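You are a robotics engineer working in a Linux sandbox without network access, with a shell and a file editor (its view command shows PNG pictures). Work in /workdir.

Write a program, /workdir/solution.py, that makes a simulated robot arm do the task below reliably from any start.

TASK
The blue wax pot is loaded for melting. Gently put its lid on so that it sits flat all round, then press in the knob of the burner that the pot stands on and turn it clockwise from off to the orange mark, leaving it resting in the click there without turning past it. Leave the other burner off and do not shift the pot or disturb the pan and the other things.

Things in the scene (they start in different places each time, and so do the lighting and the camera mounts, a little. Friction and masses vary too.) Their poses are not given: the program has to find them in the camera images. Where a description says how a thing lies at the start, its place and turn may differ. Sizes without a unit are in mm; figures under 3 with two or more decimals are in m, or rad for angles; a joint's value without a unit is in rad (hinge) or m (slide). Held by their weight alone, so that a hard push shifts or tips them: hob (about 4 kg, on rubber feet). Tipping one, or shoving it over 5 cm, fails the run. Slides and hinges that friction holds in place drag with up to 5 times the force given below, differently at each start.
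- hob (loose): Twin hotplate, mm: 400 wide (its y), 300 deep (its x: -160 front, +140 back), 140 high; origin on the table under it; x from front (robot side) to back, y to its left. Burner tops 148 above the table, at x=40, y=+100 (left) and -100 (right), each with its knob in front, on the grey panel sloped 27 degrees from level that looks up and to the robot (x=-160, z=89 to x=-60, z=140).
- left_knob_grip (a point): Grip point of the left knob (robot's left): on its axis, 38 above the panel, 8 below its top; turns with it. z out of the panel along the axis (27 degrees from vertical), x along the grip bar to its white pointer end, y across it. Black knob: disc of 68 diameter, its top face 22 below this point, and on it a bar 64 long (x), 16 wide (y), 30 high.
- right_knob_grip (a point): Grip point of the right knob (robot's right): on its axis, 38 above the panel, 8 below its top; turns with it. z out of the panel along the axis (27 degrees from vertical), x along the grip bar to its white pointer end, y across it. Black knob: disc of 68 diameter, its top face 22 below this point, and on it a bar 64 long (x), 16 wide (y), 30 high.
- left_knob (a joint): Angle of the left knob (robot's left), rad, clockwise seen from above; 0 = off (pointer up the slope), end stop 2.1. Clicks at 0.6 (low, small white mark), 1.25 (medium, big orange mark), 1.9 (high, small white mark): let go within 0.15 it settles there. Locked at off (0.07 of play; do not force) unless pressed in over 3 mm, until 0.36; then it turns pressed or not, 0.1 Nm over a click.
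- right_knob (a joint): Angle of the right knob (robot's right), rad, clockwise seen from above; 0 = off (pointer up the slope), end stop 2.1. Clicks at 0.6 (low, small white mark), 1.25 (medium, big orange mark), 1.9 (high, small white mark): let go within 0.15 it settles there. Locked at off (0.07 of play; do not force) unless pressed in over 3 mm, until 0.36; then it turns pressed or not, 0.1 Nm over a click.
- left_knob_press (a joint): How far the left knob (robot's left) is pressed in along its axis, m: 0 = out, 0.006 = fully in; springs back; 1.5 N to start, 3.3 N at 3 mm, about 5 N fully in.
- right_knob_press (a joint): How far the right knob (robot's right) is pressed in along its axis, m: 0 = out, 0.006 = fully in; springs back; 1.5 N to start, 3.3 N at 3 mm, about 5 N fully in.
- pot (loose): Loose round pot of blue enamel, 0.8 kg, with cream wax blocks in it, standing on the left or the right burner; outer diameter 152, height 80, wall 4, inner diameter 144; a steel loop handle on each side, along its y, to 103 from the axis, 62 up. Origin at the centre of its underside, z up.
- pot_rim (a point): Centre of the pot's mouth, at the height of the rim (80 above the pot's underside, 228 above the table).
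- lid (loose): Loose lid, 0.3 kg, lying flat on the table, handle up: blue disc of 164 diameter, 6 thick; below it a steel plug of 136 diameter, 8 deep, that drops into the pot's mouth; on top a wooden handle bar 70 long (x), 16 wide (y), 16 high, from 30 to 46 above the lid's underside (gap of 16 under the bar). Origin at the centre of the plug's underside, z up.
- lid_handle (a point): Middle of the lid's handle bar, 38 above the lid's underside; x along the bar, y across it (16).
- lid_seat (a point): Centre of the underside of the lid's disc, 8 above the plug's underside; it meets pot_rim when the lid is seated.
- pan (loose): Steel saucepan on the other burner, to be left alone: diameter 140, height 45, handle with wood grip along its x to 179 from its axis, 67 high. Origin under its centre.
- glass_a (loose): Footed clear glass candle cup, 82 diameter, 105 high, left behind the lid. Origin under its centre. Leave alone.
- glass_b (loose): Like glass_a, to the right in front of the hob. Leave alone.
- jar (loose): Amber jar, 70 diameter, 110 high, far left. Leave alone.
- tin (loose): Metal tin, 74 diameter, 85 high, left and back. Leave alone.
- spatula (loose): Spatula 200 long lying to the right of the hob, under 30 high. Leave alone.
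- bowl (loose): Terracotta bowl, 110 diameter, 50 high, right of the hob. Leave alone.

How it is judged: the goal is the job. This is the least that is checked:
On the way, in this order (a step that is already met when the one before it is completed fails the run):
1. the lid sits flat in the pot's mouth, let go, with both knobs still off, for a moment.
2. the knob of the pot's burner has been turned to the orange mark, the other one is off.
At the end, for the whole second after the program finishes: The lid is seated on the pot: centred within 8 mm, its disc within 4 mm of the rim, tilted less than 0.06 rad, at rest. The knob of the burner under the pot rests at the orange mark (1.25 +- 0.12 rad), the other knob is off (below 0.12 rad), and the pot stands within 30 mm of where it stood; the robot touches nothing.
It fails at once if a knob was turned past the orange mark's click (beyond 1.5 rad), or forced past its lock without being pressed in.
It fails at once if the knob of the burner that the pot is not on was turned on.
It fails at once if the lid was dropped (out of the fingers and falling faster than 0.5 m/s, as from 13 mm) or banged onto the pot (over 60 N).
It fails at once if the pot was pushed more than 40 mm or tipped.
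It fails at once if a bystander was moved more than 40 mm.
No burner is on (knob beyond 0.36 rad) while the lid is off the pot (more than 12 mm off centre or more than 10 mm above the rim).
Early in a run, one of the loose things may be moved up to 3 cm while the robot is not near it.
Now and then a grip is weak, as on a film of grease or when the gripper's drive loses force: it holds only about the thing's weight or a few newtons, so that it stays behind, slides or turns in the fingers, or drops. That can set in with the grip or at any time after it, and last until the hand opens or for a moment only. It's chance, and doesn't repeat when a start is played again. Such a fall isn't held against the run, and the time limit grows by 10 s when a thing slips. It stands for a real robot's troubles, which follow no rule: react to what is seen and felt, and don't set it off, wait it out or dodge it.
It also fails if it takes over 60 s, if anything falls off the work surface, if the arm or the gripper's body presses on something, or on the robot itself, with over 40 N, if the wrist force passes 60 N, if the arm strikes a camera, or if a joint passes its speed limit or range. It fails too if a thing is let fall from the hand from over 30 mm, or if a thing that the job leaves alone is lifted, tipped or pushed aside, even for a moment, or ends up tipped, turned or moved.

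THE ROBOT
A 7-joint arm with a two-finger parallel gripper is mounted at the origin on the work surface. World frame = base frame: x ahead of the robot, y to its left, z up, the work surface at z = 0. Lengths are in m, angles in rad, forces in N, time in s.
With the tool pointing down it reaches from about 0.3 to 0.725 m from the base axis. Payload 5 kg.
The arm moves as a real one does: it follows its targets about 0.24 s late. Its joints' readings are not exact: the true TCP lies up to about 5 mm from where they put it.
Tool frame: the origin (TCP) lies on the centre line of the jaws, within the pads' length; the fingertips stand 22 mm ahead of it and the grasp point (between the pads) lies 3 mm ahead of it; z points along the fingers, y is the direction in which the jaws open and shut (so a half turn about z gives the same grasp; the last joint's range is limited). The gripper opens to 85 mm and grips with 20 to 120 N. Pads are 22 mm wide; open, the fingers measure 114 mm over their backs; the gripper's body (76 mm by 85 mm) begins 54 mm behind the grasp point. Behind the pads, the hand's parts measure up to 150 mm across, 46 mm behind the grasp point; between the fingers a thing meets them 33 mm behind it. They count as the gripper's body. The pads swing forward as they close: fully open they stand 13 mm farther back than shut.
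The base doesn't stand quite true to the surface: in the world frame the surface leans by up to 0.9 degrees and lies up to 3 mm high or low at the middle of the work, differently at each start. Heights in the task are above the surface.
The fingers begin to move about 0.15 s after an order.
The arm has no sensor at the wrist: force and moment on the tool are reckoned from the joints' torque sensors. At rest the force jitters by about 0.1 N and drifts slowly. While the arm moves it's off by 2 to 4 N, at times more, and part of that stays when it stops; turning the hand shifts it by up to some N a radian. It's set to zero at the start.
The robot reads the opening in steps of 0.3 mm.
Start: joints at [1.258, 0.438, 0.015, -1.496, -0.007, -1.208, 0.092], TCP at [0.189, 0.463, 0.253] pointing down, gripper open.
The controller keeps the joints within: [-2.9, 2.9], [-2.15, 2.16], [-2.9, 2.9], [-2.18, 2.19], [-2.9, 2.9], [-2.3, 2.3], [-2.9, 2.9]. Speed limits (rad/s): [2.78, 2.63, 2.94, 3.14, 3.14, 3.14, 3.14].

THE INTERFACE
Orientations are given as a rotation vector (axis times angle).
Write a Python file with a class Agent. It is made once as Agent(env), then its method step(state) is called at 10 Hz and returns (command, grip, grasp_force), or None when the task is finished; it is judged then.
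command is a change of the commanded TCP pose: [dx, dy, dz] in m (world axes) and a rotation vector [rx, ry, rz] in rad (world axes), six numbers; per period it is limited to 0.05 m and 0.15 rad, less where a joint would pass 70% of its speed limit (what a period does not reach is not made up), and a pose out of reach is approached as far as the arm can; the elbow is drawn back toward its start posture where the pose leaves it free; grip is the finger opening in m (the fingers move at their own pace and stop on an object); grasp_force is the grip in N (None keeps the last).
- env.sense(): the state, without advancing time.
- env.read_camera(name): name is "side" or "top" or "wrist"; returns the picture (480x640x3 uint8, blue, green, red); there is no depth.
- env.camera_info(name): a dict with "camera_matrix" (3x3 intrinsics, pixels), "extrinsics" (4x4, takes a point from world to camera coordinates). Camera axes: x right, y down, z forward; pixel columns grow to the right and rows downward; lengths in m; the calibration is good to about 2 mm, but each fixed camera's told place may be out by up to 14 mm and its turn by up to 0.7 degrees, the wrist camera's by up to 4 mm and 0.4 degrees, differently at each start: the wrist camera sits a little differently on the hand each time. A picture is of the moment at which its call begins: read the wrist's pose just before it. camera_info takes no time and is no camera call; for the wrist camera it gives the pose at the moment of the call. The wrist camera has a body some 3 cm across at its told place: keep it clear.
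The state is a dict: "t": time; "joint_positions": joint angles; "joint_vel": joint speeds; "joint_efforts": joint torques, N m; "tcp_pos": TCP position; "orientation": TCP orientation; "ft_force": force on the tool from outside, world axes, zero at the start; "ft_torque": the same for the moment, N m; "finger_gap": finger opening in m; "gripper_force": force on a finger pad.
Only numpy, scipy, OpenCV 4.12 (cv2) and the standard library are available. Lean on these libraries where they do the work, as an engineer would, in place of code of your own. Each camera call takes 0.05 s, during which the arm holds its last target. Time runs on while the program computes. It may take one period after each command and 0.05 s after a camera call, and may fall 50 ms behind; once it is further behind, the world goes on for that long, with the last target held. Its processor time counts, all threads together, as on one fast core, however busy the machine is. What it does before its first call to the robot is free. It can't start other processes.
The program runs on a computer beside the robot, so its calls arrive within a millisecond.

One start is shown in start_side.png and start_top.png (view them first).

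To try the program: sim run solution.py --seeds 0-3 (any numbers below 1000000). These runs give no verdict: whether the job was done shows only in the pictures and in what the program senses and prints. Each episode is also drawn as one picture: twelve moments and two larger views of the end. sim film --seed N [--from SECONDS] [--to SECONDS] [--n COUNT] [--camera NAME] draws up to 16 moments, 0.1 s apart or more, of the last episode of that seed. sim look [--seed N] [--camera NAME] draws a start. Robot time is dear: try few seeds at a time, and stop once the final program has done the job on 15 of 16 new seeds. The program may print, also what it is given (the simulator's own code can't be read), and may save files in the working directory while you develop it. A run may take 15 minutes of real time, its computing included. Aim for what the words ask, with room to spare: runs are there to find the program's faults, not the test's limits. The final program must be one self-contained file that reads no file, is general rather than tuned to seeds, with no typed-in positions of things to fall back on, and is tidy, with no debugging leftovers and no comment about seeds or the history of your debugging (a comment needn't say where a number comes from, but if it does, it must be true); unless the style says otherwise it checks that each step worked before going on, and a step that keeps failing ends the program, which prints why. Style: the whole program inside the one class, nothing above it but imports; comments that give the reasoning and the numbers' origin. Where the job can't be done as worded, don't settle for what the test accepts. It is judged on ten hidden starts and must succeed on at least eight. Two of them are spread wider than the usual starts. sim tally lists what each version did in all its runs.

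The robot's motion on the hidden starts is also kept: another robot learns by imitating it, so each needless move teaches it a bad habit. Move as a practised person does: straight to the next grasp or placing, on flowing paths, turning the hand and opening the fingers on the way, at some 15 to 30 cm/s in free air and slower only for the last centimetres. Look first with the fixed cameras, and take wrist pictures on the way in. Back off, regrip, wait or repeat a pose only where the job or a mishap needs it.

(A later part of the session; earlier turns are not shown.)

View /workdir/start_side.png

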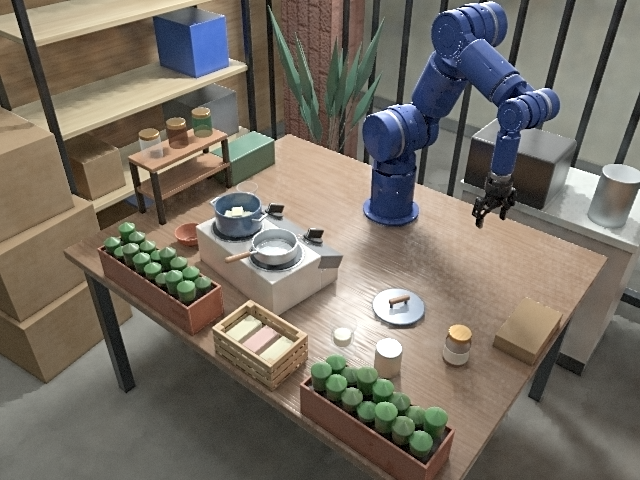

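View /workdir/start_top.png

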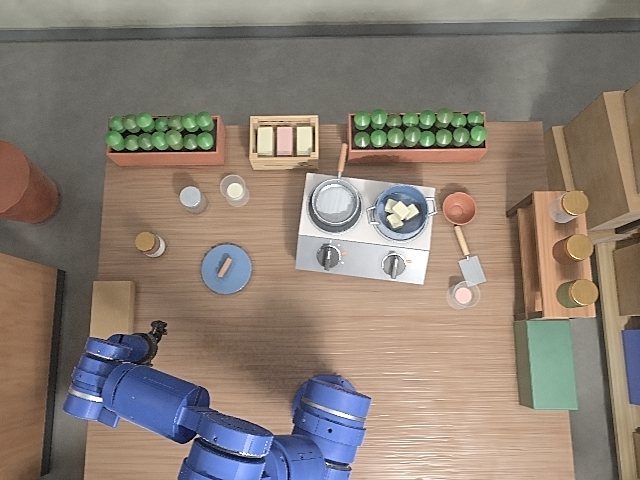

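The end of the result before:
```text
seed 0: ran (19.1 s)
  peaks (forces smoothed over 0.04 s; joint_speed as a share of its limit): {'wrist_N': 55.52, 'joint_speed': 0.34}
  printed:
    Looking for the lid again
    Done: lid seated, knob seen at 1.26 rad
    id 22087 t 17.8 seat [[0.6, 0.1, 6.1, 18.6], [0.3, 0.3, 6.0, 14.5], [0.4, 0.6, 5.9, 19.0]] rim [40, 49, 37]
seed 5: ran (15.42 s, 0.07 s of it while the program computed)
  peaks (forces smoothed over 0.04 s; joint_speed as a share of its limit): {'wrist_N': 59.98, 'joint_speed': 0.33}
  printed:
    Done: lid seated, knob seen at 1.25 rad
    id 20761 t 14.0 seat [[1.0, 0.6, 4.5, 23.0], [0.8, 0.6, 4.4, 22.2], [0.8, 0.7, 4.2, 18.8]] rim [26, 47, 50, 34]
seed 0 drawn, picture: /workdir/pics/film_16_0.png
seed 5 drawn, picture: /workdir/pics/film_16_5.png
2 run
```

```bash
cd /workdir; python3 show.py 22087 log;python3 show.py 20761 log 2.4 14; python3 show.py 22087 p 3 9
```

View /workdir/pics/s22087.png

```text
 0.00 pick_       [ 188.9  462.6  252.8] [11.2 -5.0 -1.5] 0.041 F [ 0.0  0.0  0.0] M [-0.0 -0.0 -0.0] g 85.3 0
 0.25 pick_       [ 188.9  462.6  252.8] [ 33.7 -14.9  -4.5] 0.122 F [-0.1 -0.1 -0.0] M [ 0.1  0.0 -0.0] g 85.3 0
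 0.40 pick_       [ 191.6  461.3  252.8] [ 64.6 -28.6  -9.3] 0.232 F [-1.0  0.2  0.5] M [ 0.0  1.3  0.4] g 73.1 0
 0.55 pick_       [ 208.1  453.2  252.8] [ 84.8 -36.7 -14.8] 0.304 F [-1.9 -0.2 -0.8] M [-0.6  2.4  0.5] g 51.7 0
 0.70 pick_       [ 236.8  441.2  248.6] [ 92.7 -41.0 -16.8] 0.337 F [-1.3  0.5 -1.0] M [ 0.3  1.4  0.2] g 38.1 0
 0.85 pick_       [ 270.2  426.7  242.4] [ 90.8 -47.7 -18.0] 0.353 F [ 0.7  0.7  0.6] M [ 1.7 -1.1 -0.5] g 38.1 0
 1.00 pick_       [ 305.6  410.9  236.8] [ 91.2 -48.8 -20.3] 0.374 F [ 1.7  0.7 -1.0] M [ 0.6 -2.8 -0.7] g 38.1 0
 1.15 pick_       [ 339.3  392.4  230.1] [ 92.9 -47.1 -22.7] 0.374 F [ 1.6 -0.6 -1.5] M [-1.6 -2.8 -0.6] g 38.1 0
 1.30 pick_       [ 374.8  374.9  223.3] [ 92.1 -44.7 -28.3] 0.360 F [ 0.8 -1.7  1.2] M [-2.0 -1.4 -0.2] g 38.1 0
 1.45 pick_       [ 411.6  358.8  215.1] [ 82.9 -40.3 -35.6] 0.338 F [ 2.2 -0.8 -0.6] M [-1.6 -3.8 -1.2] g 38.1 0
 1.60 pick_       [ 446.8  342.4  204.7] [ 60.7 -29.7 -41.9] 0.271 F [ 2.3 -0.5 -0.9] M [-1.6 -3.7 -1.1] g 38.1 0
 1.75 pick_       [ 477.7  327.6  191.0] [ 30.3 -15.4 -40.4] 0.142 F [ 4.0 -1.3 -2.2] M [-3.5 -5.6 -1.7] g 38.1 0
 1.90 pick_       [ 496.3  315.0  174.8] [ 11.1  -2.3 -49.0] 0.068 F [ 3.9 -2.9 -1.3] M [-5.4 -6.3 -2.1] g 38.1 0
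 2.05 pick_       [ 507.8  308.7  161.4] [ -0.7   4.5 -73.1] 0.010 F [ 3.9 -2.7 -2.0] M [-4.4 -6.3 -2.1] g 38.1 0
 2.20 pick_       [ 511.4  313.1  145.0] [ -4.4   0.2 -86.9] 0.010 F [ 3.2 -1.8 -1.1] M [-3.9 -5.4 -1.9] g 38.1 0
 2.35 pick_       [ 510.0  315.1  115.2] [ -2.9  -1.7 -74.1] 0.012 F [ 2.8 -3.4 -1.6] M [-6.5 -4.6 -2.0] g 38.1 0
 2.50 pick_/settl [ 509.2  314.9   83.0] [ -2.1  -1.6 -42.0] 0.011 F [ 3.1 -3.8 -2.2] M [-7.4 -5.2 -2.2] g 38.1 0
 2.60 pick_/settl [ 508.4  315.1   65.3] [ -1.3  -1.8 -24.2] 0.010 F [ 3.9 -3.3 -1.2] M [-6.3 -6.6 -2.5] g 38.1 0
 2.70 pick_/settl [ 507.8  314.3   52.6] [ -0.7  -1.0 -11.6] 0.005 F [ 3.8 -3.7 -1.5] M [-6.9 -6.1 -2.4] g 38.1 0
 2.80 pick_/settl [ 507.3  314.1   46.2] [-0.2 -0.7 -5.2] 0.002 F [ 3.6 -3.8 -1.3] M [-6.9 -6.0 -2.3] g 38.1 0
 2.90 pick_/close [ 507.6  314.1   44.2] [-0.5 -0.8 -3.1] 0.002 F [ 3.6 -4.0 -0.7] M [-7.0 -5.9 -2.3] g 38.1 0
 3.00 pick_/close [ 507.6  313.8   42.8] [-0.5 -0.5 -1.7] 0.002 F [ 3.9 -3.8 -0.6] M [-6.4 -6.5 -2.4] g 38.1 0
 3.10 pick_/close [ 507.2  313.5   41.4] [-0.1 -0.1 -0.3] 0.001 F [ 4.7 -3.3 -1.0] M [-6.3 -7.8 -2.7] g 32.0 0
 3.20 pick_/close [ 506.7  313.2   40.1] [ 0.4  0.1  0.9] 0.002 F [ 4.6 -3.9 -1.0] M [-6.9 -7.8 -2.7] g 17.2 0
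 3.30 carry       [ 507.0  313.2   40.0] [  0.1   0.1  13.4] 0.002 F [-4.8 -5.5 33.6] M [-9.1  8.6 -3.1] g 15.6 30
 3.45 carry       [ 507.0  313.2   39.5] [  0.1   0.2  38.6] 0.003 F [ 4.4 -0.7 22.6] M [-1.1 -7.4 -2.8] g 15.6 41
 3.60 carry       [ 507.6  313.9   43.4] [-0.5 -0.5 71.8] 0.001 F [ 4.0 -2.8 -4.7] M [-6.8 -6.1 -2.2] g 15.8 14
 3.75 carry       [ 504.4  311.7   60.7] [  2.7   1.7  94.4] 0.012 F [ 3.1 -2.6 -6.3] M [-6.1 -4.8 -1.8] g 15.6 12
 3.90 recov       [ 505.5  312.3   91.3] [  1.4   0.9  58.2] 0.009 F [ 3.2 -4.1 -2.6] M [-7.9 -4.8 -2.0] g 0.8 0
 4.05 recov       [ 506.9  313.3  127.1] [-0.3 -0.3 11.5] 0.004 F [ 2.0 -1.7 -1.2] M [-3.9 -3.1 -1.2] g 0.0 0
 4.15 recov       [ 508.4  314.3  142.6] [ -2.3  -1.6 -20.5] 0.008 F [ 3.0 -2.0 -0.1] M [-4.3 -5.0 -1.8] g 5.8 0
 4.25 recov       [ 508.4  314.4  145.0] [ -2.7  -2.0 -36.2] 0.008 F [ 3.0 -2.4 -2.2] M [-4.8 -5.2 -1.9] g 20.8 0
 4.35 recov       [ 508.4  314.7  142.1] [ -2.9  -2.3 -40.7] 0.008 F [ 2.6 -2.9 -0.6] M [-5.7 -4.1 -1.7] g 35.9 0
 4.45 recov/settl [ 507.9  314.2  129.7] [ -2.3  -1.9 -28.4] 0.007 F [ 3.4 -2.9 -1.0] M [-5.7 -5.3 -2.0] g 38.1 0
 4.55 recov/settl [ 505.4  312.4  115.2] [  0.1  -0.1 -13.8] 0.001 F [ 3.2 -3.4  0.1] M [-5.6 -5.5 -2.1] g 38.1 0
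 4.65 pick_       [ 504.5  311.8  106.1] [  2.7  -0.3 -12.5] 0.006 F [ 2.1 -3.7 -0.5] M [-6.4 -3.7 -1.6] g 38.1 0
 4.85 pick_       [ 505.6  312.6  102.4] [  1.8  -1.0 -29.6] 0.006 F [ 1.9 -3.9  0.1] M [-6.4 -3.3 -1.6] g 38.1 0
 5.00 pick_       [ 507.4  312.8   99.6] [ -0.3  -0.9 -51.2] 0.009 F [ 1.1 -3.6  0.1] M [-6.5 -2.0 -1.2] g 38.1 0
 5.15 pick_       [ 508.3  312.5   85.8] [ -1.2  -0.6 -44.7] 0.008 F [ 1.4 -4.3  0.6] M [-7.1 -2.7 -1.4] g 38.1 0
 5.30 pick_/settl [ 507.2  311.8   63.6] [ -0.2   0.0 -22.5] 0.005 F [ 3.0 -3.6 -0.3] M [-6.2 -5.0 -2.0] g 38.1 0
 5.40 pick_/settl [ 506.2  311.3   51.5] [  0.9   0.6 -10.4] 0.006 F [ 2.6 -3.3 -0.7] M [-5.7 -4.7 -1.8] g 38.1 0
 5.50 pick_/settl [ 506.1  311.4   45.2] [ 1.0  0.5 -4.1] 0.005 F [ 2.6 -4.1 -0.6] M [-6.8 -4.6 -1.9] g 38.1 0
 5.60 pick_/close [ 506.8  311.9   43.5] [ 0.2 -0.0 -2.4] 0.002 F [ 2.3 -4.3 -0.1] M [-6.8 -4.1 -1.8] g 38.1 0
 5.70 pick_/close [ 507.3  312.3   42.9] [-0.3 -0.4 -1.8] 0.002 F [ 2.3 -4.4 -0.3] M [-7.9 -4.1 -1.9] g 38.1 0
 5.80 pick_/close [ 507.4  312.3   42.3] [-0.3 -0.4 -1.2] 0.002 F [ 2.4 -4.2 -0.4] M [-7.4 -4.1 -1.8] g 32.0 0
 5.90 pick_/close [ 507.3  312.1   41.8] [-0.2 -0.2 -0.7] 0.001 F [ 2.7 -6.6  3.7] M [-16.1  -4.5  -1.9] g 17.2 3
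 6.00 carry       [ 507.4  312.2   41.8] [-0.4 -0.3 11.7] 0.001 F [-4.5 -5.9 28.3] M [-10.2   8.5  -1.9] g 15.6 30
 6.15 carry       [ 507.8  312.2   41.7] [-0.8 -0.4 36.5] 0.002 F [-8.7 -6.7 43.3] M [-11.2  15.6  -1.7] g 15.6 32
 6.30 carry       [ 507.9  312.7   42.9] [-0.8 -0.8 72.4] 0.002 F [ 3.6 -3.2 -5.3] M [-6.5 -5.6 -2.0] g 15.6 26
 6.45 carry       [ 503.2  309.7   57.7] [  3.9   2.2  98.2] 0.016 F [ 3.0 -3.4 -6.1] M [-6.6 -5.4 -2.1] g 15.6 26
 6.60 carry       [ 505.0  310.6   89.6] [   2.4    0.0  106.8] 0.019 F [ 3.2 -3.5 -4.4] M [-6.7 -5.0 -1.8] g 15.6 26
 6.75 carry       [ 506.0  311.3  126.4] [  2.6  -5.0 110.2] 0.023 F [ 2.8 -1.8 -5.0] M [-4.3 -4.2 -1.4] g 15.6 26
 6.90 carry       [ 506.6  311.1  165.6] [  4.2 -13.3 107.9] 0.024 F [ 2.4 -2.0 -3.3] M [-3.7 -4.2 -1.4] g 15.6 26
 7.05 carry       [ 507.7  309.0  205.6] [  7.1 -26.1  88.0] 0.022 F [ 2.1 -3.5 -5.2] M [-7.3 -2.9 -1.6] g 15.6 26
 7.20 carry       [ 509.6  303.6  244.0] [  9.6 -37.2  56.0] 0.018 F [ 3.4 -0.9 -4.2] M [-2.8 -5.5 -1.8] g 15.6 26
 7.35 carry       [ 512.7  293.1  273.4] [ 14.4 -56.4  28.9] 0.015 F [ 3.5 -3.7 -4.5] M [-8.0 -5.2 -2.3] g 15.6 26
 7.50 carry       [ 516.4  277.8  289.7] [ 21.1 -80.2  13.8] 0.020 F [ 4.3 -2.9 -4.2] M [-5.9 -7.1 -2.7] g 15.6 26
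 7.65 carry       [ 524.0  257.6  298.8] [ 23.9 -99.2   5.4] 0.028 F [ 4.4 -1.6 -4.5] M [-3.9 -7.2 -2.6] g 15.6 26
 7.80 carry       [ 533.6  225.7  303.6] [  24.7 -106.5    0.9] 0.032 F [ 4.2 -0.9 -4.4] M [-2.8 -6.4 -2.1] g 15.6 26
 7.95 carry       [ 542.5  186.7  305.2] [  26.2 -106.6   -0.6] 0.030 F [ 3.0 -2.6 -3.9] M [-4.9 -4.7 -1.9] g 15.6 26
 8.10 carry       [ 552.9  148.1  306.1] [  26.1 -107.1   -1.4] 0.029 F [ 4.3 -1.3 -3.4] M [-2.7 -6.8 -2.1] g 15.6 26
 8.25 carry       [ 562.3  109.0  306.8] [  27.2 -107.1   -2.7] 0.023 F [ 1.4 -4.0 -3.1] M [-6.4 -2.3 -1.5] g 15.6 26
 8.40 carry       [ 572.9   70.3  310.2] [  27.0 -107.6   -7.7] 0.017 F [ 1.4 -2.7 -2.5] M [-4.3 -2.0 -1.2] g 15.6 26
 8.55 carry       [ 582.9   30.6  310.1] [  27.3 -107.1  -11.0] 0.009 F [ 3.0 -1.7 -3.4] M [-2.9 -4.7 -1.7] g 15.6 26
 8.70 carry       [592.7 -11.4 309.5] [ 17.2 -96.7 -17.9] 0.009 F [ 2.1 -3.3 -3.0] M [-5.2 -3.1 -1.6] g 15.6 26
 8.85 carry       [603.1 -49.8 307.1] [ 11.8 -79.4 -26.5] 0.011 F [ 3.0 -2.3 -3.0] M [-3.9 -4.5 -1.6] g 15.6 26
 9.00 carry       [608.1 -85.5 301.0] [  7.9 -47.3 -28.3] 0.016 F [ 2.1 -4.6 -2.5] M [-7.0 -3.2 -1.8] g 15.6 26
 9.15 seat_       [ 609.7 -113.6  293.3] [  6.2 -19.2 -22.6] 0.014 F [ 2.2 -4.3 -2.9] M [-6.6 -3.3 -1.7] g 15.6 26
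 9.30 seat_       [ 612.0 -126.8  281.8] [  4.1  -5.2 -13.1] 0.013 F [ 2.7 -4.6 -1.7] M [-6.5 -4.5 -1.9] g 15.6 26
 9.45 seat_       [ 614.8 -130.0  274.4] [ 1.1 -2.5 -6.2] 0.009 F [ 2.3 -3.7 -2.8] M [-6.1 -3.8 -1.8] g 15.6 26
 9.60 seat_       [ 616.8 -132.6  273.3] [-0.8  0.1 -7.1] 0.005 F [ 2.3 -4.2 -2.9] M [-6.9 -3.6 -1.9] g 15.6 26
 9.75 seat_       [ 617.2 -132.8  271.4] [-1.1  0.3 -7.2] 0.007 F [ 2.6 -5.4 -2.8] M [-8.8 -4.4 -2.3] g 15.6 26
 9.90 seat_       [ 616.6 -131.2  268.6] [-0.5 -1.4 -6.4] 0.005 F [ 2.9 -5.6 -1.9] M [-9.2 -5.2 -2.6] g 15.6 26
10.00 seat_       [ 616.9 -130.6  267.5] [-0.8 -2.0 -5.3] 0.006 F [ 2.8 -6.4 -1.6] M [-10.4  -4.7  -2.6] g 15.6 26
10.10 seat_       [ 616.9 -130.6  266.0] [-0.8 -1.9 -5.8] 0.005 F [ 2.9 -5.4 -0.9] M [-8.2 -5.3 -2.4] g 15.6 26
10.20 seat_       [ 616.5 -131.3  263.9] [-0.4 -1.2 -5.7] 0.003 F [ 3.2 -5.3 -1.7] M [-8.1 -5.6 -2.5] g 15.6 26
10.30 seat_       [ 616.4 -132.0  262.3] [-0.3 -0.6 -4.8] 0.002 F [ 3.6 -5.5 -1.6] M [-8.6 -6.4 -2.8] g 15.6 26
10.40 seat_       [ 616.3 -132.2  260.8] [-0.2 -0.3 -4.0] 0.001 F [ 3.4 -5.1 -1.5] M [-8.0 -6.2 -2.6] g 15.6 26
10.50 seat_       [ 616.2 -132.3  259.3] [-0.1 -0.3 -3.2] 0.001 F [ 3.6 -5.0 -0.9] M [-7.3 -6.1 -2.6] g 15.6 26
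10.60 seat_       [ 616.3 -132.5  258.3] [-0.2 -0.1  0.5] 0.001 F [ 3.4 -6.0  6.6] M [-5.1 -4.3 -2.3] g 15.6 27
10.70 relea       [ 616.4 -132.7  258.0] [-0.3  0.1  0.9] 0.001 F [-0.3 -2.3 28.4] M [ 1.5  1.4 -2.2] g 15.6 30
10.85 relea       [ 616.8 -132.8  257.9] [-0.7  0.2  0.9] 0.002 F [-4.1 -2.5 31.1] M [ 0.0  7.9 -2.1] g 15.6 31
10.95 reach       [ 616.9 -132.6  257.5] [-3.0  0.3 13.5] 0.009 F [ 3.2 -4.8  1.9] M [-7.6 -5.6 -2.3] g 21.4 0
11.10 reach       [ 616.7 -132.2  256.7] [-12.9   1.4  28.3] 0.024 F [ 3.2 -5.2  0.6] M [-8.3 -5.6 -2.5] g 38.1 0
11.25 reach       [ 616.6 -132.2  260.3] [-31.4   4.1  35.8] 0.037 F [ 2.9 -5.2 -1.6] M [-9.1 -4.2 -2.1] g 38.1 0
11.40 reach       [ 610.8 -131.0  274.1] [-57.0   7.4  30.9] 0.051 F [ 3.0 -5.1 -1.5] M [-8.6 -4.1 -2.1] g 38.1 0
11.55 reach       [ 594.8 -129.0  288.0] [-80.8  11.1  21.6] 0.075 F [ 4.0 -3.4 -1.6] M [-6.5 -5.6 -2.4] g 38.1 0
11.70 reach       [ 571.6 -127.4  297.9] [-97.6  15.2  11.9] 0.087 F [ 4.6 -4.2 -0.9] M [-7.0 -7.2 -3.0] g 38.1 0
11.85 reach       [ 538.7 -122.3  305.9] [-99.7  15.2  -3.2] 0.090 F [ 4.9 -4.7 -1.6] M [-8.3 -7.5 -3.6] g 38.1 0
12.00 reach       [ 500.7 -116.9  310.5] [-77.2  11.7 -22.4] 0.076 F [ 4.9 -4.7 -1.5] M [-8.3 -7.2 -3.9] g 38.1 0
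12.15 reach       [ 463.9 -111.7  308.8] [-43.9   6.9 -34.6] 0.057 F [ 4.7 -4.3 -0.3] M [-7.2 -7.4 -4.0] g 38.1 0
12.30 reach       [ 437.8 -107.9  299.9] [-14.2   2.7 -45.3] 0.046 F [ 1.8 -2.6  0.1] M [-4.3 -3.0 -2.4] g 38.1 0
12.45 reach       [ 425.2 -105.9  286.4] [  5.7  -0.4 -63.5] 0.040 F [ 1.9 -2.9  0.9] M [-4.3 -3.1 -2.6] g 38.1 0
12.60 reach       [ 423.3 -105.5  271.1] [ 15.9  -2.2 -84.6] 0.018 F [ 3.4 -2.6  1.8] M [-3.6 -5.3 -3.0] g 38.1 0
12.75 reach       [ 428.2 -105.9  249.5] [ 16.6  -2.6 -86.7] 0.003 F [ 2.5 -2.6  2.4] M [-3.0 -4.5 -2.5] g 38.1 0
12.90 reach       [ 435.0 -105.8  217.4] [ 11.6  -3.0 -62.2] 0.007 F [ 3.3 -4.2  1.4] M [-6.2 -4.7 -3.8] g 38.1 0
13.05 turn_       [ 439.9 -107.2  187.6] [  8.0  -1.8 -35.0] 0.003 F [ 4.5 -4.6  1.0] M [-6.4 -6.6 -4.3] g 38.1 0
13.15 turn_       [ 441.8 -108.8  174.2] [  7.5  -0.4 -24.3] 0.003 F [ 4.1 -4.0  1.1] M [-5.3 -5.9 -3.7] g 38.1 0
13.25 turn_       [ 444.5 -109.8  165.8] [  4.9   0.5 -15.8] 0.005 F [ 2.7 -4.6  0.9] M [-6.8 -3.4 -3.6] g 38.1 0
13.35 turn_       [ 447.2 -109.5  159.6] [ 2.2  0.3 -9.6] 0.005 F [ 1.7 -5.2  1.7] M [-7.5 -2.1 -3.6] g 38.1 0
13.45 turn_       [ 448.3 -108.9  154.9] [ 1.0 -0.3 -4.9] 0.002 F [ 0.8 -4.0  1.6] M [-5.8 -0.7 -2.7] g 38.1 0
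13.55 turn_       [ 448.7 -108.7  152.3] [ 0.6 -0.5 -2.4] 0.001 F [ 0.8 -3.8  1.4] M [-5.4 -0.7 -2.5] g 38.1 0
13.65 turn_/close [ 449.0 -108.4  151.2] [ 0.4 -0.8 -1.3] 0.001 F [ 1.0 -4.6  1.3] M [-6.8 -0.9 -3.2] g 38.1 0
13.75 turn_/close [ 449.0 -108.2  150.6] [ 0.3 -1.1 -0.6] 0.002 F [ 1.4 -4.6  1.4] M [-6.7 -1.9 -3.3] g 38.1 0
13.85 turn_/close [ 449.0 -107.8  150.0] [ 0.4 -1.4 -0.0] 0.003 F [ 1.7 -4.3  1.4] M [-6.3 -2.0 -3.1] g 32.0 0
13.95 turn_/close [ 448.6 -108.6  149.7] [ 0.7 -0.6  0.2] 0.001 F [ -0.4 -29.8   3.4] M [-53.3   0.8 -14.8] g 17.5 13
14.05 turn_       [ 448.1 -109.7  149.8] [ 1.8  0.3 -0.9] 0.002 F [ 8.0 -5.1  5.6] M [ -4.8 -17.4  -0.8] g 15.3 39
14.15 turn_       [ 448.3 -109.4  149.8] [ 2.2  0.0 -2.0] 0.001 F [  3.2 -13.7   3.9] M [-22.0  -6.8  -6.2] g 15.3 39
14.25 turn_       [ 448.3 -109.5  149.6] [ 2.6 -0.0 -2.8] 0.001 F [  4.2 -12.4   4.9] M [-19.3  -9.5  -5.2] g 15.3 39
14.35 turn_       [ 448.7 -109.5  148.8] [ 2.8 -0.0 -3.2] 0.001 F [  3.6 -11.4   4.9] M [-16.9  -8.0  -4.5] g 15.3 39
14.45 turn_       [ 449.2 -109.6  147.9] [ 2.9 -0.1 -3.3] 0.001 F [  3.2 -11.9   5.6] M [-17.9  -8.0  -4.9] g 15.3 39
14.55 turn_       [ 449.7 -109.7  146.9] [ 2.9 -0.1 -3.4] 0.001 F [  2.8 -11.8   6.4] M [-17.7  -7.5  -4.7] g 15.3 39
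14.65 turn_       [ 450.2 -109.7  145.9] [ 2.9 -0.1 -3.4] 0.001 F [  2.8 -11.7   6.5] M [-17.7  -7.6  -4.8] g 15.3 39
14.75 turn_       [ 450.7 -109.8  144.8] [ 2.9 -0.1 -3.5] 0.000 F [  1.6 -11.3   9.1] M [-17.1  -6.4  -4.7] g 15.3 40
14.85 turn_       [ 450.9 -110.0  144.1] [ 0.9  0.3  1.1] 0.009 F [-10.5  -5.7  39.0] M [-8.6  1.3 -2.9] g 15.3 44
14.95 turn_       [ 451.1 -110.2  143.7] [ 0.5  0.5  2.1] 0.037 F [-17.0  -3.2  53.4] M [-5.8  6.4 -2.5] g 15.3 47
15.05 turn_       [ 451.2 -110.2  143.7] [ 0.3  0.5  2.6] 0.080 F [-18.1  -3.3  52.2] M [-5.7  9.5 -2.2] g 15.3 47
15.15 turn_       [ 451.2 -110.0  143.8] [-0.1  0.0  3.1] 0.135 F [-21.7 -11.7  47.1] M [-22.2  18.8  -7.1] g 15.3 46
15.25 turn_       [ 451.2 -109.6  143.9] [-0.4 -1.2  3.5] 0.189 F [-19.0 -21.3  41.8] M [-40.6  16.9 -12.5] g 15.3 45
15.35 turn_       [ 451.1 -109.5  144.2] [-0.6 -2.0  3.9] 0.238 F [-14.4 -20.4  33.5] M [-37.1  12.5 -11.4] g 15.3 44
15.45 turn_       [ 451.0 -109.8  144.3] [-0.7 -1.8  4.3] 0.278 F [-7.3 -8.3 27.6] M [-12.5   1.6  -4.1] g 15.3 43
15.55 turn_       [ 450.8 -110.0  144.5] [-0.5 -1.3  4.6] 0.310 F [  0.2   3.4  21.7] M [ 12.4 -10.5   2.9] g 15.3 42
15.65 turn_       [ 450.7 -110.2  144.6] [ 0.2 -0.4  4.8] 0.334 F [  9.4  12.8  17.4] M [ 29.2 -25.4   8.1] g 15.3 41
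15.75 turn_       [ 450.8 -110.0  144.8] [ 0.7  0.0  4.8] 0.349 F [ 11.8  10.0  12.5] M [ 24.6 -28.0   5.3] g 15.3 40
15.85 turn_       [ 450.8 -109.8  145.1] [ 1.3  0.4  4.5] 0.354 F [ 11.8   8.7   8.2] M [ 22.4 -26.5   4.4] g 15.3 40
15.95 turn_       [ 450.9 -109.5  145.4] [ 1.1  0.8  5.4] 0.347 F [ 10.2   8.4   7.3] M [ 22.0 -22.7   4.1] g 15.3 40
16.05 turn_       [ 451.3 -109.3  145.8] [ 0.4  0.8  5.3] 0.332 F [-0.0  4.5  1.6] M [ 12.4   0.2   3.6] g 15.3 39
16.15 turn_       [ 451.7 -109.1  146.3] [-0.3  0.7  4.7] 0.307 F [-8.1 -0.3 -2.4] M [  3.0  18.4   1.4] g 15.3 39
16.25 turn_       [ 451.5 -108.6  146.8] [-0.1  0.2  4.2] 0.272 F [-3.7 -9.9  1.1] M [-13.4   6.9  -7.0] g 15.3 39
16.35 turn_       [ 451.2 -108.4  147.5] [-0.1 -0.4  3.3] 0.230 F [ -4.6 -14.7   1.0] M [-24.3   8.1 -10.0] g 15.3 39
16.45 turn_       [ 451.1 -108.4  147.8] [-0.1 -0.6  3.0] 0.179 F [ -1.4 -11.5   0.5] M [-17.5   3.1  -9.1] g 15.3 39
16.55 turn_       [ 451.1 -108.5  148.1] [ 0.0 -0.5  2.8] 0.122 F [ 1.5 -7.3  1.3] M [-9.4 -2.8 -7.0] g 15.3 39
16.65 turn_       [ 450.8 -108.6  148.5] [ 0.3 -0.4  2.3] 0.070 F [ 4.8 -1.4  1.2] M [ 2.4 -8.9 -3.1] g 15.3 39
16.75 turn_       [ 450.6 -108.5  149.2] [ 0.5 -0.5  1.6] 0.037 F [ 1.4 -2.9 -0.9] M [-0.9 -0.8 -4.0] g 15.3 39
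16.85 turn_/leave/relea [ 450.5 -108.5  149.6] [ 0.6 -0.5  1.2] 0.019 F [ 0.4 -3.1 -1.8] M [-1.4  2.4 -4.0] g 15.3 39
16.95 turn_/leave/relea [ 450.4 -108.4  150.0] [ 0.7 -0.5  0.9] 0.010 F [-1.5 -5.2 -4.0] M [-5.0  8.4 -5.4] g 15.3 39
17.05 turn_/leave [ 450.8 -109.0  150.5] [-1.9 -0.9  5.3] 0.005 F [ 0.4 -7.6 -2.0] M [-11.7   4.2  -8.6] g 21.4 0
17.15 turn_/leave [ 451.4 -109.5  151.3] [-7.0 -2.2 14.4] 0.003 F [ 0.1 -7.5 -1.8] M [-11.4   4.3  -8.4] g 36.1 0
17.25 turn_/leave [ 452.0 -109.9  153.0] [-14.3  -4.6  27.5] 0.006 F [-0.3 -7.7 -2.4] M [-12.0   5.3  -8.9] g 38.1 0
17.35 turn_/leave [ 450.8 -108.9  157.2] [-18.8  -8.0  36.2] 0.004 F [ 1.4 -8.6 -2.6] M [-13.4   3.7 -10.3] g 38.1 0
17.45 turn_/leave [ 445.2 -109.2  165.4] [-16.9  -9.2  36.1] 0.003 F [  0.5 -10.2  -2.8] M [-15.7   5.2 -12.0] g 38.1 0
17.55 turn_/leave [ 437.3 -113.3  176.8] [-9.2 -5.2 25.2] 0.005 F [ -0.3 -10.4  -4.0] M [-16.1   7.3 -11.8] g 38.1 0
17.65 turn_/leave/settl [ 432.7 -117.0  189.2] [-4.6 -1.5 12.7] 0.006 F [ -1.3 -10.4  -4.8] M [-16.0  10.0 -11.4] g 38.1 0
17.75             [ 431.4 -118.3  198.0] [-3.3 -0.2  4.0] 0.008 F [-1.7 -8.3 -3.0] M [-12.9   9.0  -9.0] g 38.1 0
 2.45 pick_/close [ 441.8  396.8   44.6] [-0.8 -1.0 -3.5] 0.003 F [ 0.9 -0.4  1.4] M [-1.4 -0.2  0.8] g 38.1 0
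 2.55 pick_/close [ 442.0  396.7   44.0] [-1.1 -1.0 -2.9] 0.004 F [ 0.7 -0.4  1.7] M [-1.4  1.3  0.9] g 38.1 0
 2.65 pick_/close [ 441.9  396.5   43.4] [-1.0 -0.8 -2.3] 0.004 F [ 1.0 -0.9  1.6] M [-2.3  0.1  1.5] g 32.0 0
 2.75 pick_/close [ 441.6  396.4   42.9] [-0.7 -0.7 -1.7] 0.003 F [ 0.8 -0.8  1.3] M [-2.5  0.2  1.6] g 17.2 0
 2.85 carry       [ 441.8  396.5   42.8] [-0.9 -0.8 10.7] 0.003 F [-6.0 -3.7 30.8] M [-6.4 12.3  1.8] g 15.6 30
 3.00 carry       [ 442.1  396.6   42.8] [-1.2 -0.9 35.4] 0.003 F [-8.5 -5.1 43.5] M [-8.2 16.5  1.7] g 15.6 32
 3.15 carry       [ 442.1  396.8   43.5] [-1.2 -1.1 71.8] 0.052 F [ 1.9  0.1 -1.7] M [-2.1 -2.5  1.9] g 15.6 25
 3.30 carry       [ 437.4  392.8   56.5] [  3.6   2.9  99.4] 0.146 F [ 0.5 -1.4 -3.9] M [-3.7 -2.7  2.3] g 15.6 25
 3.45 carry       [ 439.4  394.1   88.3] [  3.4  -1.3 101.8] 0.199 F [ 1.1 -1.3 -5.1] M [-4.5 -8.4  2.9] g 15.6 25
 3.60 carry       [ 441.1  395.7  124.8] [  8.4 -13.8  99.5] 0.223 F [ 1.4 -0.5 -3.8] M [-3.1 -7.4  1.8] g 15.6 25
 3.75 carry       [ 443.0  393.9  161.2] [ 17.4 -29.8  97.8] 0.240 F [ 0.6 -1.8 -3.9] M [-7.3 -4.5  4.4] g 15.6 25
 3.90 carry       [ 445.3  389.6  195.9] [ 29.4 -48.7  92.8] 0.257 F [ 0.7 -0.4 -2.9] M [-2.8 -2.9  1.6] g 15.6 25
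 4.05 carry       [ 452.1  378.7  230.4] [ 35.8 -59.4  70.3] 0.238 F [ 2.5 -0.8 -1.5] M [-3.0 -6.3  0.6] g 15.6 25
 4.20 carry       [ 464.9  359.8  262.7] [ 42.0 -71.1  41.3] 0.230 F [ 1.1 -1.4 -2.8] M [-5.5 -5.2  1.8] g 15.6 25
 4.35 carry       [ 478.6  338.2  284.8] [ 49.6 -83.9  20.5] 0.242 F [ 1.8  0.2 -1.4] M [ 0.1 -4.7 -1.6] g 15.6 25
 4.50 carry       [ 494.9  311.4  296.2] [ 54.6 -91.6   9.5] 0.197 F [ 2.7  1.0 -0.5] M [ 4.4 -5.8 -4.5] g 15.6 25
 4.65 carry       [ 514.3  279.8  303.3] [ 54.5 -91.9   0.7] 0.110 F [ 3.1 -0.4 -1.9] M [-0.6 -8.2 -3.3] g 15.6 25
 4.80 carry       [ 535.4  246.5  309.1] [ 50.8 -86.0 -12.4] 0.045 F [ 3.5 -1.2 -2.7] M [ -4.6 -11.4  -3.5] g 15.6 25
 4.95 carry       [ 555.8  211.4  309.0] [ 39.0 -65.0 -25.8] 0.014 F [ 1.3 -0.2 -1.7] M [-0.3 -2.7 -1.4] g 15.6 25
 5.10 carry       [ 574.4  179.8  305.3] [ 21.5 -34.3 -29.2] 0.018 F [ 3.5  0.7 -1.1] M [ 4.1 -7.8 -5.5] g 15.6 25
 5.25 seat_       [ 584.6  157.4  295.1] [ 11.3 -11.8 -21.0] 0.012 F [ 2.6 -0.9  0.2] M [ 3.1 -5.2 -4.5] g 15.6 25
 5.40 seat_       [ 592.8  148.6  285.5] [  2.8  -3.4 -13.3] 0.007 F [ 3.9 -1.2 -2.0] M [ -1.0 -10.7  -4.7] g 15.6 25
 5.55 seat_       [ 596.0  148.7  279.4] [ 0.0 -3.7 -8.2] 0.005 F [ 4.7 -2.4 -2.3] M [ -7.0 -13.3  -3.1] g 15.6 25
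 5.70 seat_       [ 595.3  147.5  273.4] [ 0.8 -2.5 -2.2] 0.006 F [ 5.3 -3.0 -2.9] M [ -9.2 -16.2  -3.7] g 15.6 25
 5.85 seat_       [ 595.3  145.8  270.8] [ 0.7 -0.8 -1.5] 0.003 F [ 4.8 -3.3 -1.8] M [ -8.7 -13.7  -2.7] g 15.6 25
 5.95 seat_       [ 596.0  145.5  270.3] [ 0.1 -0.5 -3.1] 0.001 F [ 4.6 -2.6 -1.9] M [ -7.0 -13.1  -3.2] g 15.6 25
 6.05 seat_       [ 596.2  145.4  269.6] [-0.2 -0.4 -4.3] 0.003 F [ 4.6 -2.6 -1.9] M [ -6.6 -14.1  -4.4] g 15.6 25
 6.15 seat_       [ 596.3  145.3  267.6] [-0.2 -0.3 -4.4] 0.003 F [ 4.8 -2.8 -1.7] M [ -7.3 -13.7  -3.3] g 15.6 25
 6.25 seat_       [ 596.0  145.2  266.4] [ 0.1 -0.2 -5.2] 0.002 F [ 4.8 -2.7 -2.0] M [ -7.3 -13.7  -3.3] g 15.6 25
 6.35 seat_       [ 596.2  145.3  265.6] [-0.1 -0.3 -5.1] 0.001 F [ 4.8 -2.8 -1.6] M [ -7.3 -13.2  -3.2] g 15.6 25
 6.45 seat_       [ 596.2  145.3  264.3] [-0.2 -0.3 -4.4] 0.001 F [ 4.6 -2.0 -1.7] M [ -4.7 -12.8  -4.1] g 15.6 25
 6.55 seat_       [ 596.1  145.3  262.6] [-0.1 -0.3 -3.5] 0.001 F [ 4.7 -2.0 -1.4] M [ -4.4 -13.6  -4.5] g 15.6 25
 6.65 seat_       [ 596.2  145.3  261.4] [-0.1 -0.3 -3.0] 0.001 F [ 5.1 -2.5 -1.8] M [ -6.4 -14.4  -4.1] g 15.6 25
 6.75 seat_       [ 596.3  145.2  260.7] [-0.2 -0.2  0.5] 0.001 F [ 5.2 -3.3  1.7] M [ -5.5 -13.7  -4.1] g 15.6 26
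 6.85 relea       [ 596.4  145.1  260.3] [-0.3 -0.1  0.9] 0.002 F [ 5.1 -3.3  3.9] M [ -4.7 -12.7  -3.8] g 15.6 26
 7.00 relea       [ 596.6  145.5  260.8] [-0.6 -0.5  0.4] 0.003 F [ 4.5 -2.5 -0.2] M [ -6.0 -13.0  -3.7] g 15.6 26
 7.10 reach       [ 597.1  145.7  261.3] [-3.2 -0.9 12.0] 0.006 F [ 4.8 -2.7 -0.0] M [ -8.4 -14.4  -3.3] g 21.4 0
 7.25 reach       [ 597.3  145.7  261.8] [-13.4  -2.1  25.7] 0.019 F [ 4.4 -3.1 -0.4] M [ -9.9 -14.0  -2.5] g 38.1 0
 7.40 reach       [ 596.6  145.7  267.0] [-31.0  -4.3  31.5] 0.031 F [ 4.7 -3.0 -2.1] M [-12.6 -16.2  -2.4] g 38.1 0
 7.55 reach       [ 590.4  143.8  278.5] [-55.5  -6.0  28.6] 0.049 F [ 4.8 -1.5 -1.6] M [ -6.2 -15.4  -4.8] g 38.1 0
 7.70 reach       [ 574.8  141.6  290.8] [-79.8  -8.5  20.9] 0.075 F [ 3.9 -2.5 -1.5] M [-10.1 -13.2  -2.1] g 38.1 0
 7.85 reach       [ 552.5  139.0  300.9] [-97.7 -10.6  10.6] 0.087 F [ 3.3 -2.7 -2.3] M [-11.4 -12.1  -1.5] g 38.1 0
 8.00 reach       [ 519.8  135.2  308.7] [-98.6 -10.8  -5.0] 0.087 F [ 4.1 -1.0 -1.4] M [ -5.2 -13.7  -5.0] g 38.1 0
 8.15 reach       [ 481.8  131.0  313.0] [-73.7 -14.9 -23.1] 0.073 F [ 2.8  0.2  1.6] M [ 3.8 -7.7 -5.3] g 38.1 0
 8.30 reach       [ 444.6  128.7  310.3] [-39.7 -13.2 -35.7] 0.055 F [ 2.3 -0.7  0.2] M [-3.3 -9.3 -4.1] g 38.1 0
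 8.45 reach       [ 420.1  123.0  301.3] [-11.6  -7.1 -46.7] 0.046 F [ 3.2 -0.7  0.7] M [ -1.1 -10.9  -5.8] g 38.1 0
 8.60 reach       [ 408.9  118.5  287.3] [  6.7  -1.7 -64.4] 0.039 F [ 3.1 -0.7  1.8] M [ 0.4 -9.2 -5.5] g 38.1 0
 8.75 reach       [ 407.3  117.9  271.6] [ 16.5   0.1 -85.3] 0.019 F [ 1.9 -1.5  2.1] M [-1.2 -4.2 -2.7] g 38.1 0
 8.90 reach       [ 412.0  118.8  249.3] [ 17.3  -0.0 -86.8] 0.008 F [ 1.6 -3.0  1.9] M [-6.6 -3.5 -1.3] g 38.1 0
 9.05 reach       [ 418.8  120.7  217.5] [ 12.3  -1.8 -62.8] 0.012 F [ 1.2 -0.8  1.9] M [ 0.4 -0.9 -1.3] g 38.1 0
 9.20 turn_       [ 424.2  120.0  187.5] [  8.2  -1.0 -35.4] 0.007 F [ 3.7 -0.4  2.2] M [ 3.3 -8.1 -5.5] g 38.1 0
 9.30 turn_       [ 426.7  119.0  174.0] [  7.0   0.2 -24.5] 0.004 F [ 2.7 -0.9  3.3] M [ 3.2 -4.4 -3.5] g 38.1 0
 9.40 turn_       [ 429.4  119.3  165.4] [  4.3  -0.0 -16.0] 0.005 F [ 2.5 -1.6  3.0] M [-0.1 -4.0 -2.7] g 38.1 0
 9.50 turn_       [ 431.8  119.9  159.3] [ 1.9 -0.7 -9.9] 0.005 F [ 2.2 -2.2  2.8] M [-2.3 -3.3 -1.8] g 38.1 0
 9.60 turn_       [ 432.8  120.2  154.5] [ 1.0 -1.0 -5.1] 0.003 F [ 2.1 -2.3  3.0] M [-2.1 -2.5 -1.5] g 38.1 0
 9.70 turn_       [ 433.0  120.7  151.8] [ 0.8 -1.4 -2.4] 0.003 F [ 2.6 -1.6  2.9] M [-0.5 -4.8 -3.0] g 38.1 0
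 9.80 turn_/close [ 433.0  121.1  150.6] [ 0.8 -1.8 -1.2] 0.003 F [ 2.8 -1.6  3.1] M [-0.2 -5.6 -3.5] g 38.1 0
 9.90 turn_/close [ 433.0  120.5  150.0] [ 0.7 -1.2 -0.6] 0.002 F [ 2.6 -1.0  2.9] M [ 0.4 -5.0 -3.3] g 38.1 0
10.00 turn_/close [ 433.0  118.5  149.7] [ 0.7  0.8 -0.3] 0.002 F [ 3.1 -1.0  1.8] M [-0.7 -7.7 -4.4] g 32.0 0
10.10 turn_/close [ 432.9  117.4  149.4] [ 0.8  1.9  0.0] 0.004 F [  1.1  13.0   2.2] M [26.5 -4.8  2.1] g 17.2 8
10.20 turn_       [ 432.7  118.6  149.1] [ 1.6  0.8 -0.7] 0.003 F [ 8.6 -4.1  4.4] M [ -8.1 -21.2  -7.1] g 15.3 36
10.30 turn_       [ 432.9  118.4  149.2] [ 1.9  1.1 -1.9] 0.002 F [ 2.6  2.5  1.6] M [ 4.5 -8.3 -3.2] g 15.3 37
10.40 turn_       [ 433.0  118.5  149.0] [ 2.4  1.0 -2.8] 0.002 F [ 2.8 -1.2  1.7] M [-2.7 -8.6 -5.0] g 15.3 36
10.50 turn_       [ 433.3  118.6  148.4] [ 2.6  0.9 -3.3] 0.002 F [ 2.7 -1.5  2.1] M [-3.0 -8.7 -5.9] g 15.3 36
10.60 turn_       [ 433.9  118.8  147.5] [ 2.6  0.9 -3.4] 0.002 F [ 0.9 -4.0  1.7] M [-8.0 -5.0 -6.2] g 15.3 36
10.70 turn_       [ 434.4  118.9  146.4] [ 2.6  0.8 -3.4] 0.002 F [ 0.1 -4.7  2.6] M [-8.8 -3.5 -6.5] g 15.3 36
10.80 turn_       [ 435.0  119.0  145.4] [ 2.6  0.8 -3.5] 0.002 F [-1.2 -5.6  3.4] M [-9.4  0.1 -6.3] g 15.3 36
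10.90 turn_       [ 435.5  119.1  144.4] [ 2.6  0.8 -3.5] 0.002 F [-3.0 -5.4  6.8] M [-8.6  2.1 -5.8] g 15.3 37
11.00 turn_       [ 435.8  119.2  143.6] [ 0.5  0.4  0.9] 0.009 F [-17.1  -2.8  35.0] M [-0.9 15.0 -2.9] g 15.3 41
11.10 turn_       [ 436.0  119.2  143.1] [-0.0  0.3  2.0] 0.037 F [-26.7  -1.7  54.8] M [ 3.0 23.0 -1.8] g 15.3 44
11.20 turn_       [ 435.9  119.3  143.1] [-0.2  0.2  2.5] 0.080 F [-24.8  -4.0  52.1] M [-2.7 20.2 -2.5] g 15.3 44
11.30 turn_       [ 435.8  119.4  143.2] [-0.4  0.1  2.9] 0.135 F [-19.6  -8.8  48.1] M [-12.8  11.4  -5.8] g 15.3 43
11.40 turn_       [ 435.5  120.0  143.2] [-0.1 -1.2  3.5] 0.190 F [ -9.9 -20.4  42.1] M [-36.4  -5.0 -12.9] g 15.3 42
11.50 turn_       [ 435.5  120.1  143.1] [ 0.0 -2.0  4.3] 0.239 F [-10.1 -19.3  45.7] M [-32.9  -6.0 -11.0] g 15.3 43
11.60 turn_       [ 435.4  120.0  143.4] [-0.0 -2.0  4.6] 0.280 F [-5.9 -9.2 32.5] M [-12.8  -7.9  -8.1] g 15.3 41
11.70 turn_       [ 435.2  119.6  143.9] [ 0.2 -1.4  4.1] 0.312 F [  1.1   5.5  13.7] M [15.5 -9.9 -0.7] g 15.3 38
11.80 turn_       [ 434.9  119.3  144.4] [ 0.7 -0.2  3.4] 0.336 F [  2.3  16.9   6.0] M [32.6 -8.4 10.7] g 15.3 38
11.90 turn_       [ 434.9  119.6  145.0] [ 0.6  0.1  2.5] 0.351 F [-2.9 12.4  2.5] M [ 23.4   4.0   8.2] g 15.3 37
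12.00 turn_       [ 435.1  120.0  145.6] [ 0.1  0.1  1.6] 0.356 F [-9.5  6.8 -0.5] M [ 14.1  18.1   4.0] g 15.3 36
12.10 turn_       [ 435.2  120.2  145.4] [-0.9  0.2  2.6] 0.349 F [-8.1  7.3 -0.4] M [ 12.7  15.3   3.0] g 15.3 36
12.20 turn_       [ 435.3  120.5  145.2] [-1.8  0.1  3.8] 0.334 F [-6.4  5.3 -0.0] M [  7.7  12.1   2.1] g 15.3 36
12.30 turn_       [ 435.2  120.7  145.3] [-2.1  0.0  3.8] 0.307 F [-5.9  3.1  0.2] M [  3.2  11.5   1.4] g 15.3 36
12.40 turn_       [ 434.9  120.9  145.9] [-1.9 -0.0  3.1] 0.272 F [-4.1  2.4 -0.3] M [ 1.4  9.4 -1.9] g 15.3 36
12.50 turn_       [ 434.5  121.0  146.6] [-1.7  0.0  2.3] 0.229 F [-3.1  3.0 -1.6] M [-0.0  8.6 -2.1] g 15.3 36
12.60 turn_       [ 434.3  121.1  147.1] [-1.6 -0.0  1.8] 0.178 F [-3.6  1.5  0.5] M [ 2.2  8.0 -2.1] g 15.3 36
12.70 turn_       [ 434.3  121.2  147.3] [-1.7 -0.1  1.5] 0.123 F [-3.0  1.4  0.9] M [ 2.1  7.2 -3.5] g 15.3 36
12.80 turn_       [ 434.3  121.2  147.4] [-1.7 -0.1  1.4] 0.074 F [-3.2  2.3  2.2] M [ 7.1  6.4 -0.9] g 15.3 36
12.90 turn_       [ 434.3  121.3  147.5] [-1.8  0.0  1.3] 0.041 F [-2.7  2.8  1.8] M [ 6.6  6.0 -2.1] g 15.3 36
13.00 turn_       [ 434.3  121.3  147.5] [-1.8  0.0  1.3] 0.023 F [-2.3  2.2  1.8] M [ 5.9  5.8 -3.2] g 15.3 36
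13.10 turn_/leave/relea [ 434.3  121.3  147.5] [-1.8 -0.0  1.3] 0.014 F [-2.4  1.6  1.8] M [ 4.0  6.2 -3.6] g 15.3 36
13.20 turn_/leave/relea [ 434.3  121.4  147.5] [-1.9 -0.1  1.3] 0.010 F [-2.1  0.8  1.7] M [ 2.3  6.1 -4.6] g 15.3 36
13.30 turn_/leave [ 435.0  120.9  147.6] [-4.4 -1.1  6.1] 0.009 F [ 1.2 -5.0  0.7] M [-11.8   0.4 -12.2] g 21.4 0
13.40 turn_/leave [ 434.4  120.3  147.8] [-7.6 -3.6 15.8] 0.007 F [ 1.5 -5.1 -0.3] M [-12.5  -0.2 -13.0] g 36.1 0
13.50 turn_/leave [ 434.0  120.5  149.9] [-12.8  -8.3  28.6] 0.006 F [ 1.3 -5.2 -1.5] M [-15.0   1.9 -12.8] g 38.1 0
13.60 turn_/leave [ 432.6  120.6  155.0] [-16.3 -12.4  36.5] 0.004 F [ 2.3 -4.2 -1.7] M [-14.1   0.4 -13.9] g 38.1 0
13.70 turn_/leave [ 427.8  118.2  163.8] [-14.5 -12.4  35.7] 0.001 F [ 2.3 -4.3 -1.9] M [-14.7   0.8 -13.8] g 38.1 0
13.80 turn_/leave [ 422.3  112.6  175.7] [-9.3 -7.0 24.4] 0.004 F [ 3.5 -4.0 -1.8] M [-14.3  -1.3 -16.1] g 38.1 0
13.90 turn_/leave/settl [ 417.0  108.8  186.6] [-3.9 -3.2 13.4] 0.005 F [ 3.1 -5.1 -0.8] M [-13.8  -2.8 -18.1] g 38.1 0
14.00             [ 414.8  107.7  194.7] [-1.7 -2.1  5.3] 0.004 F [ 2.6 -4.9  1.6] M [ -8.6  -4.8 -15.7] g 38.1 0
```

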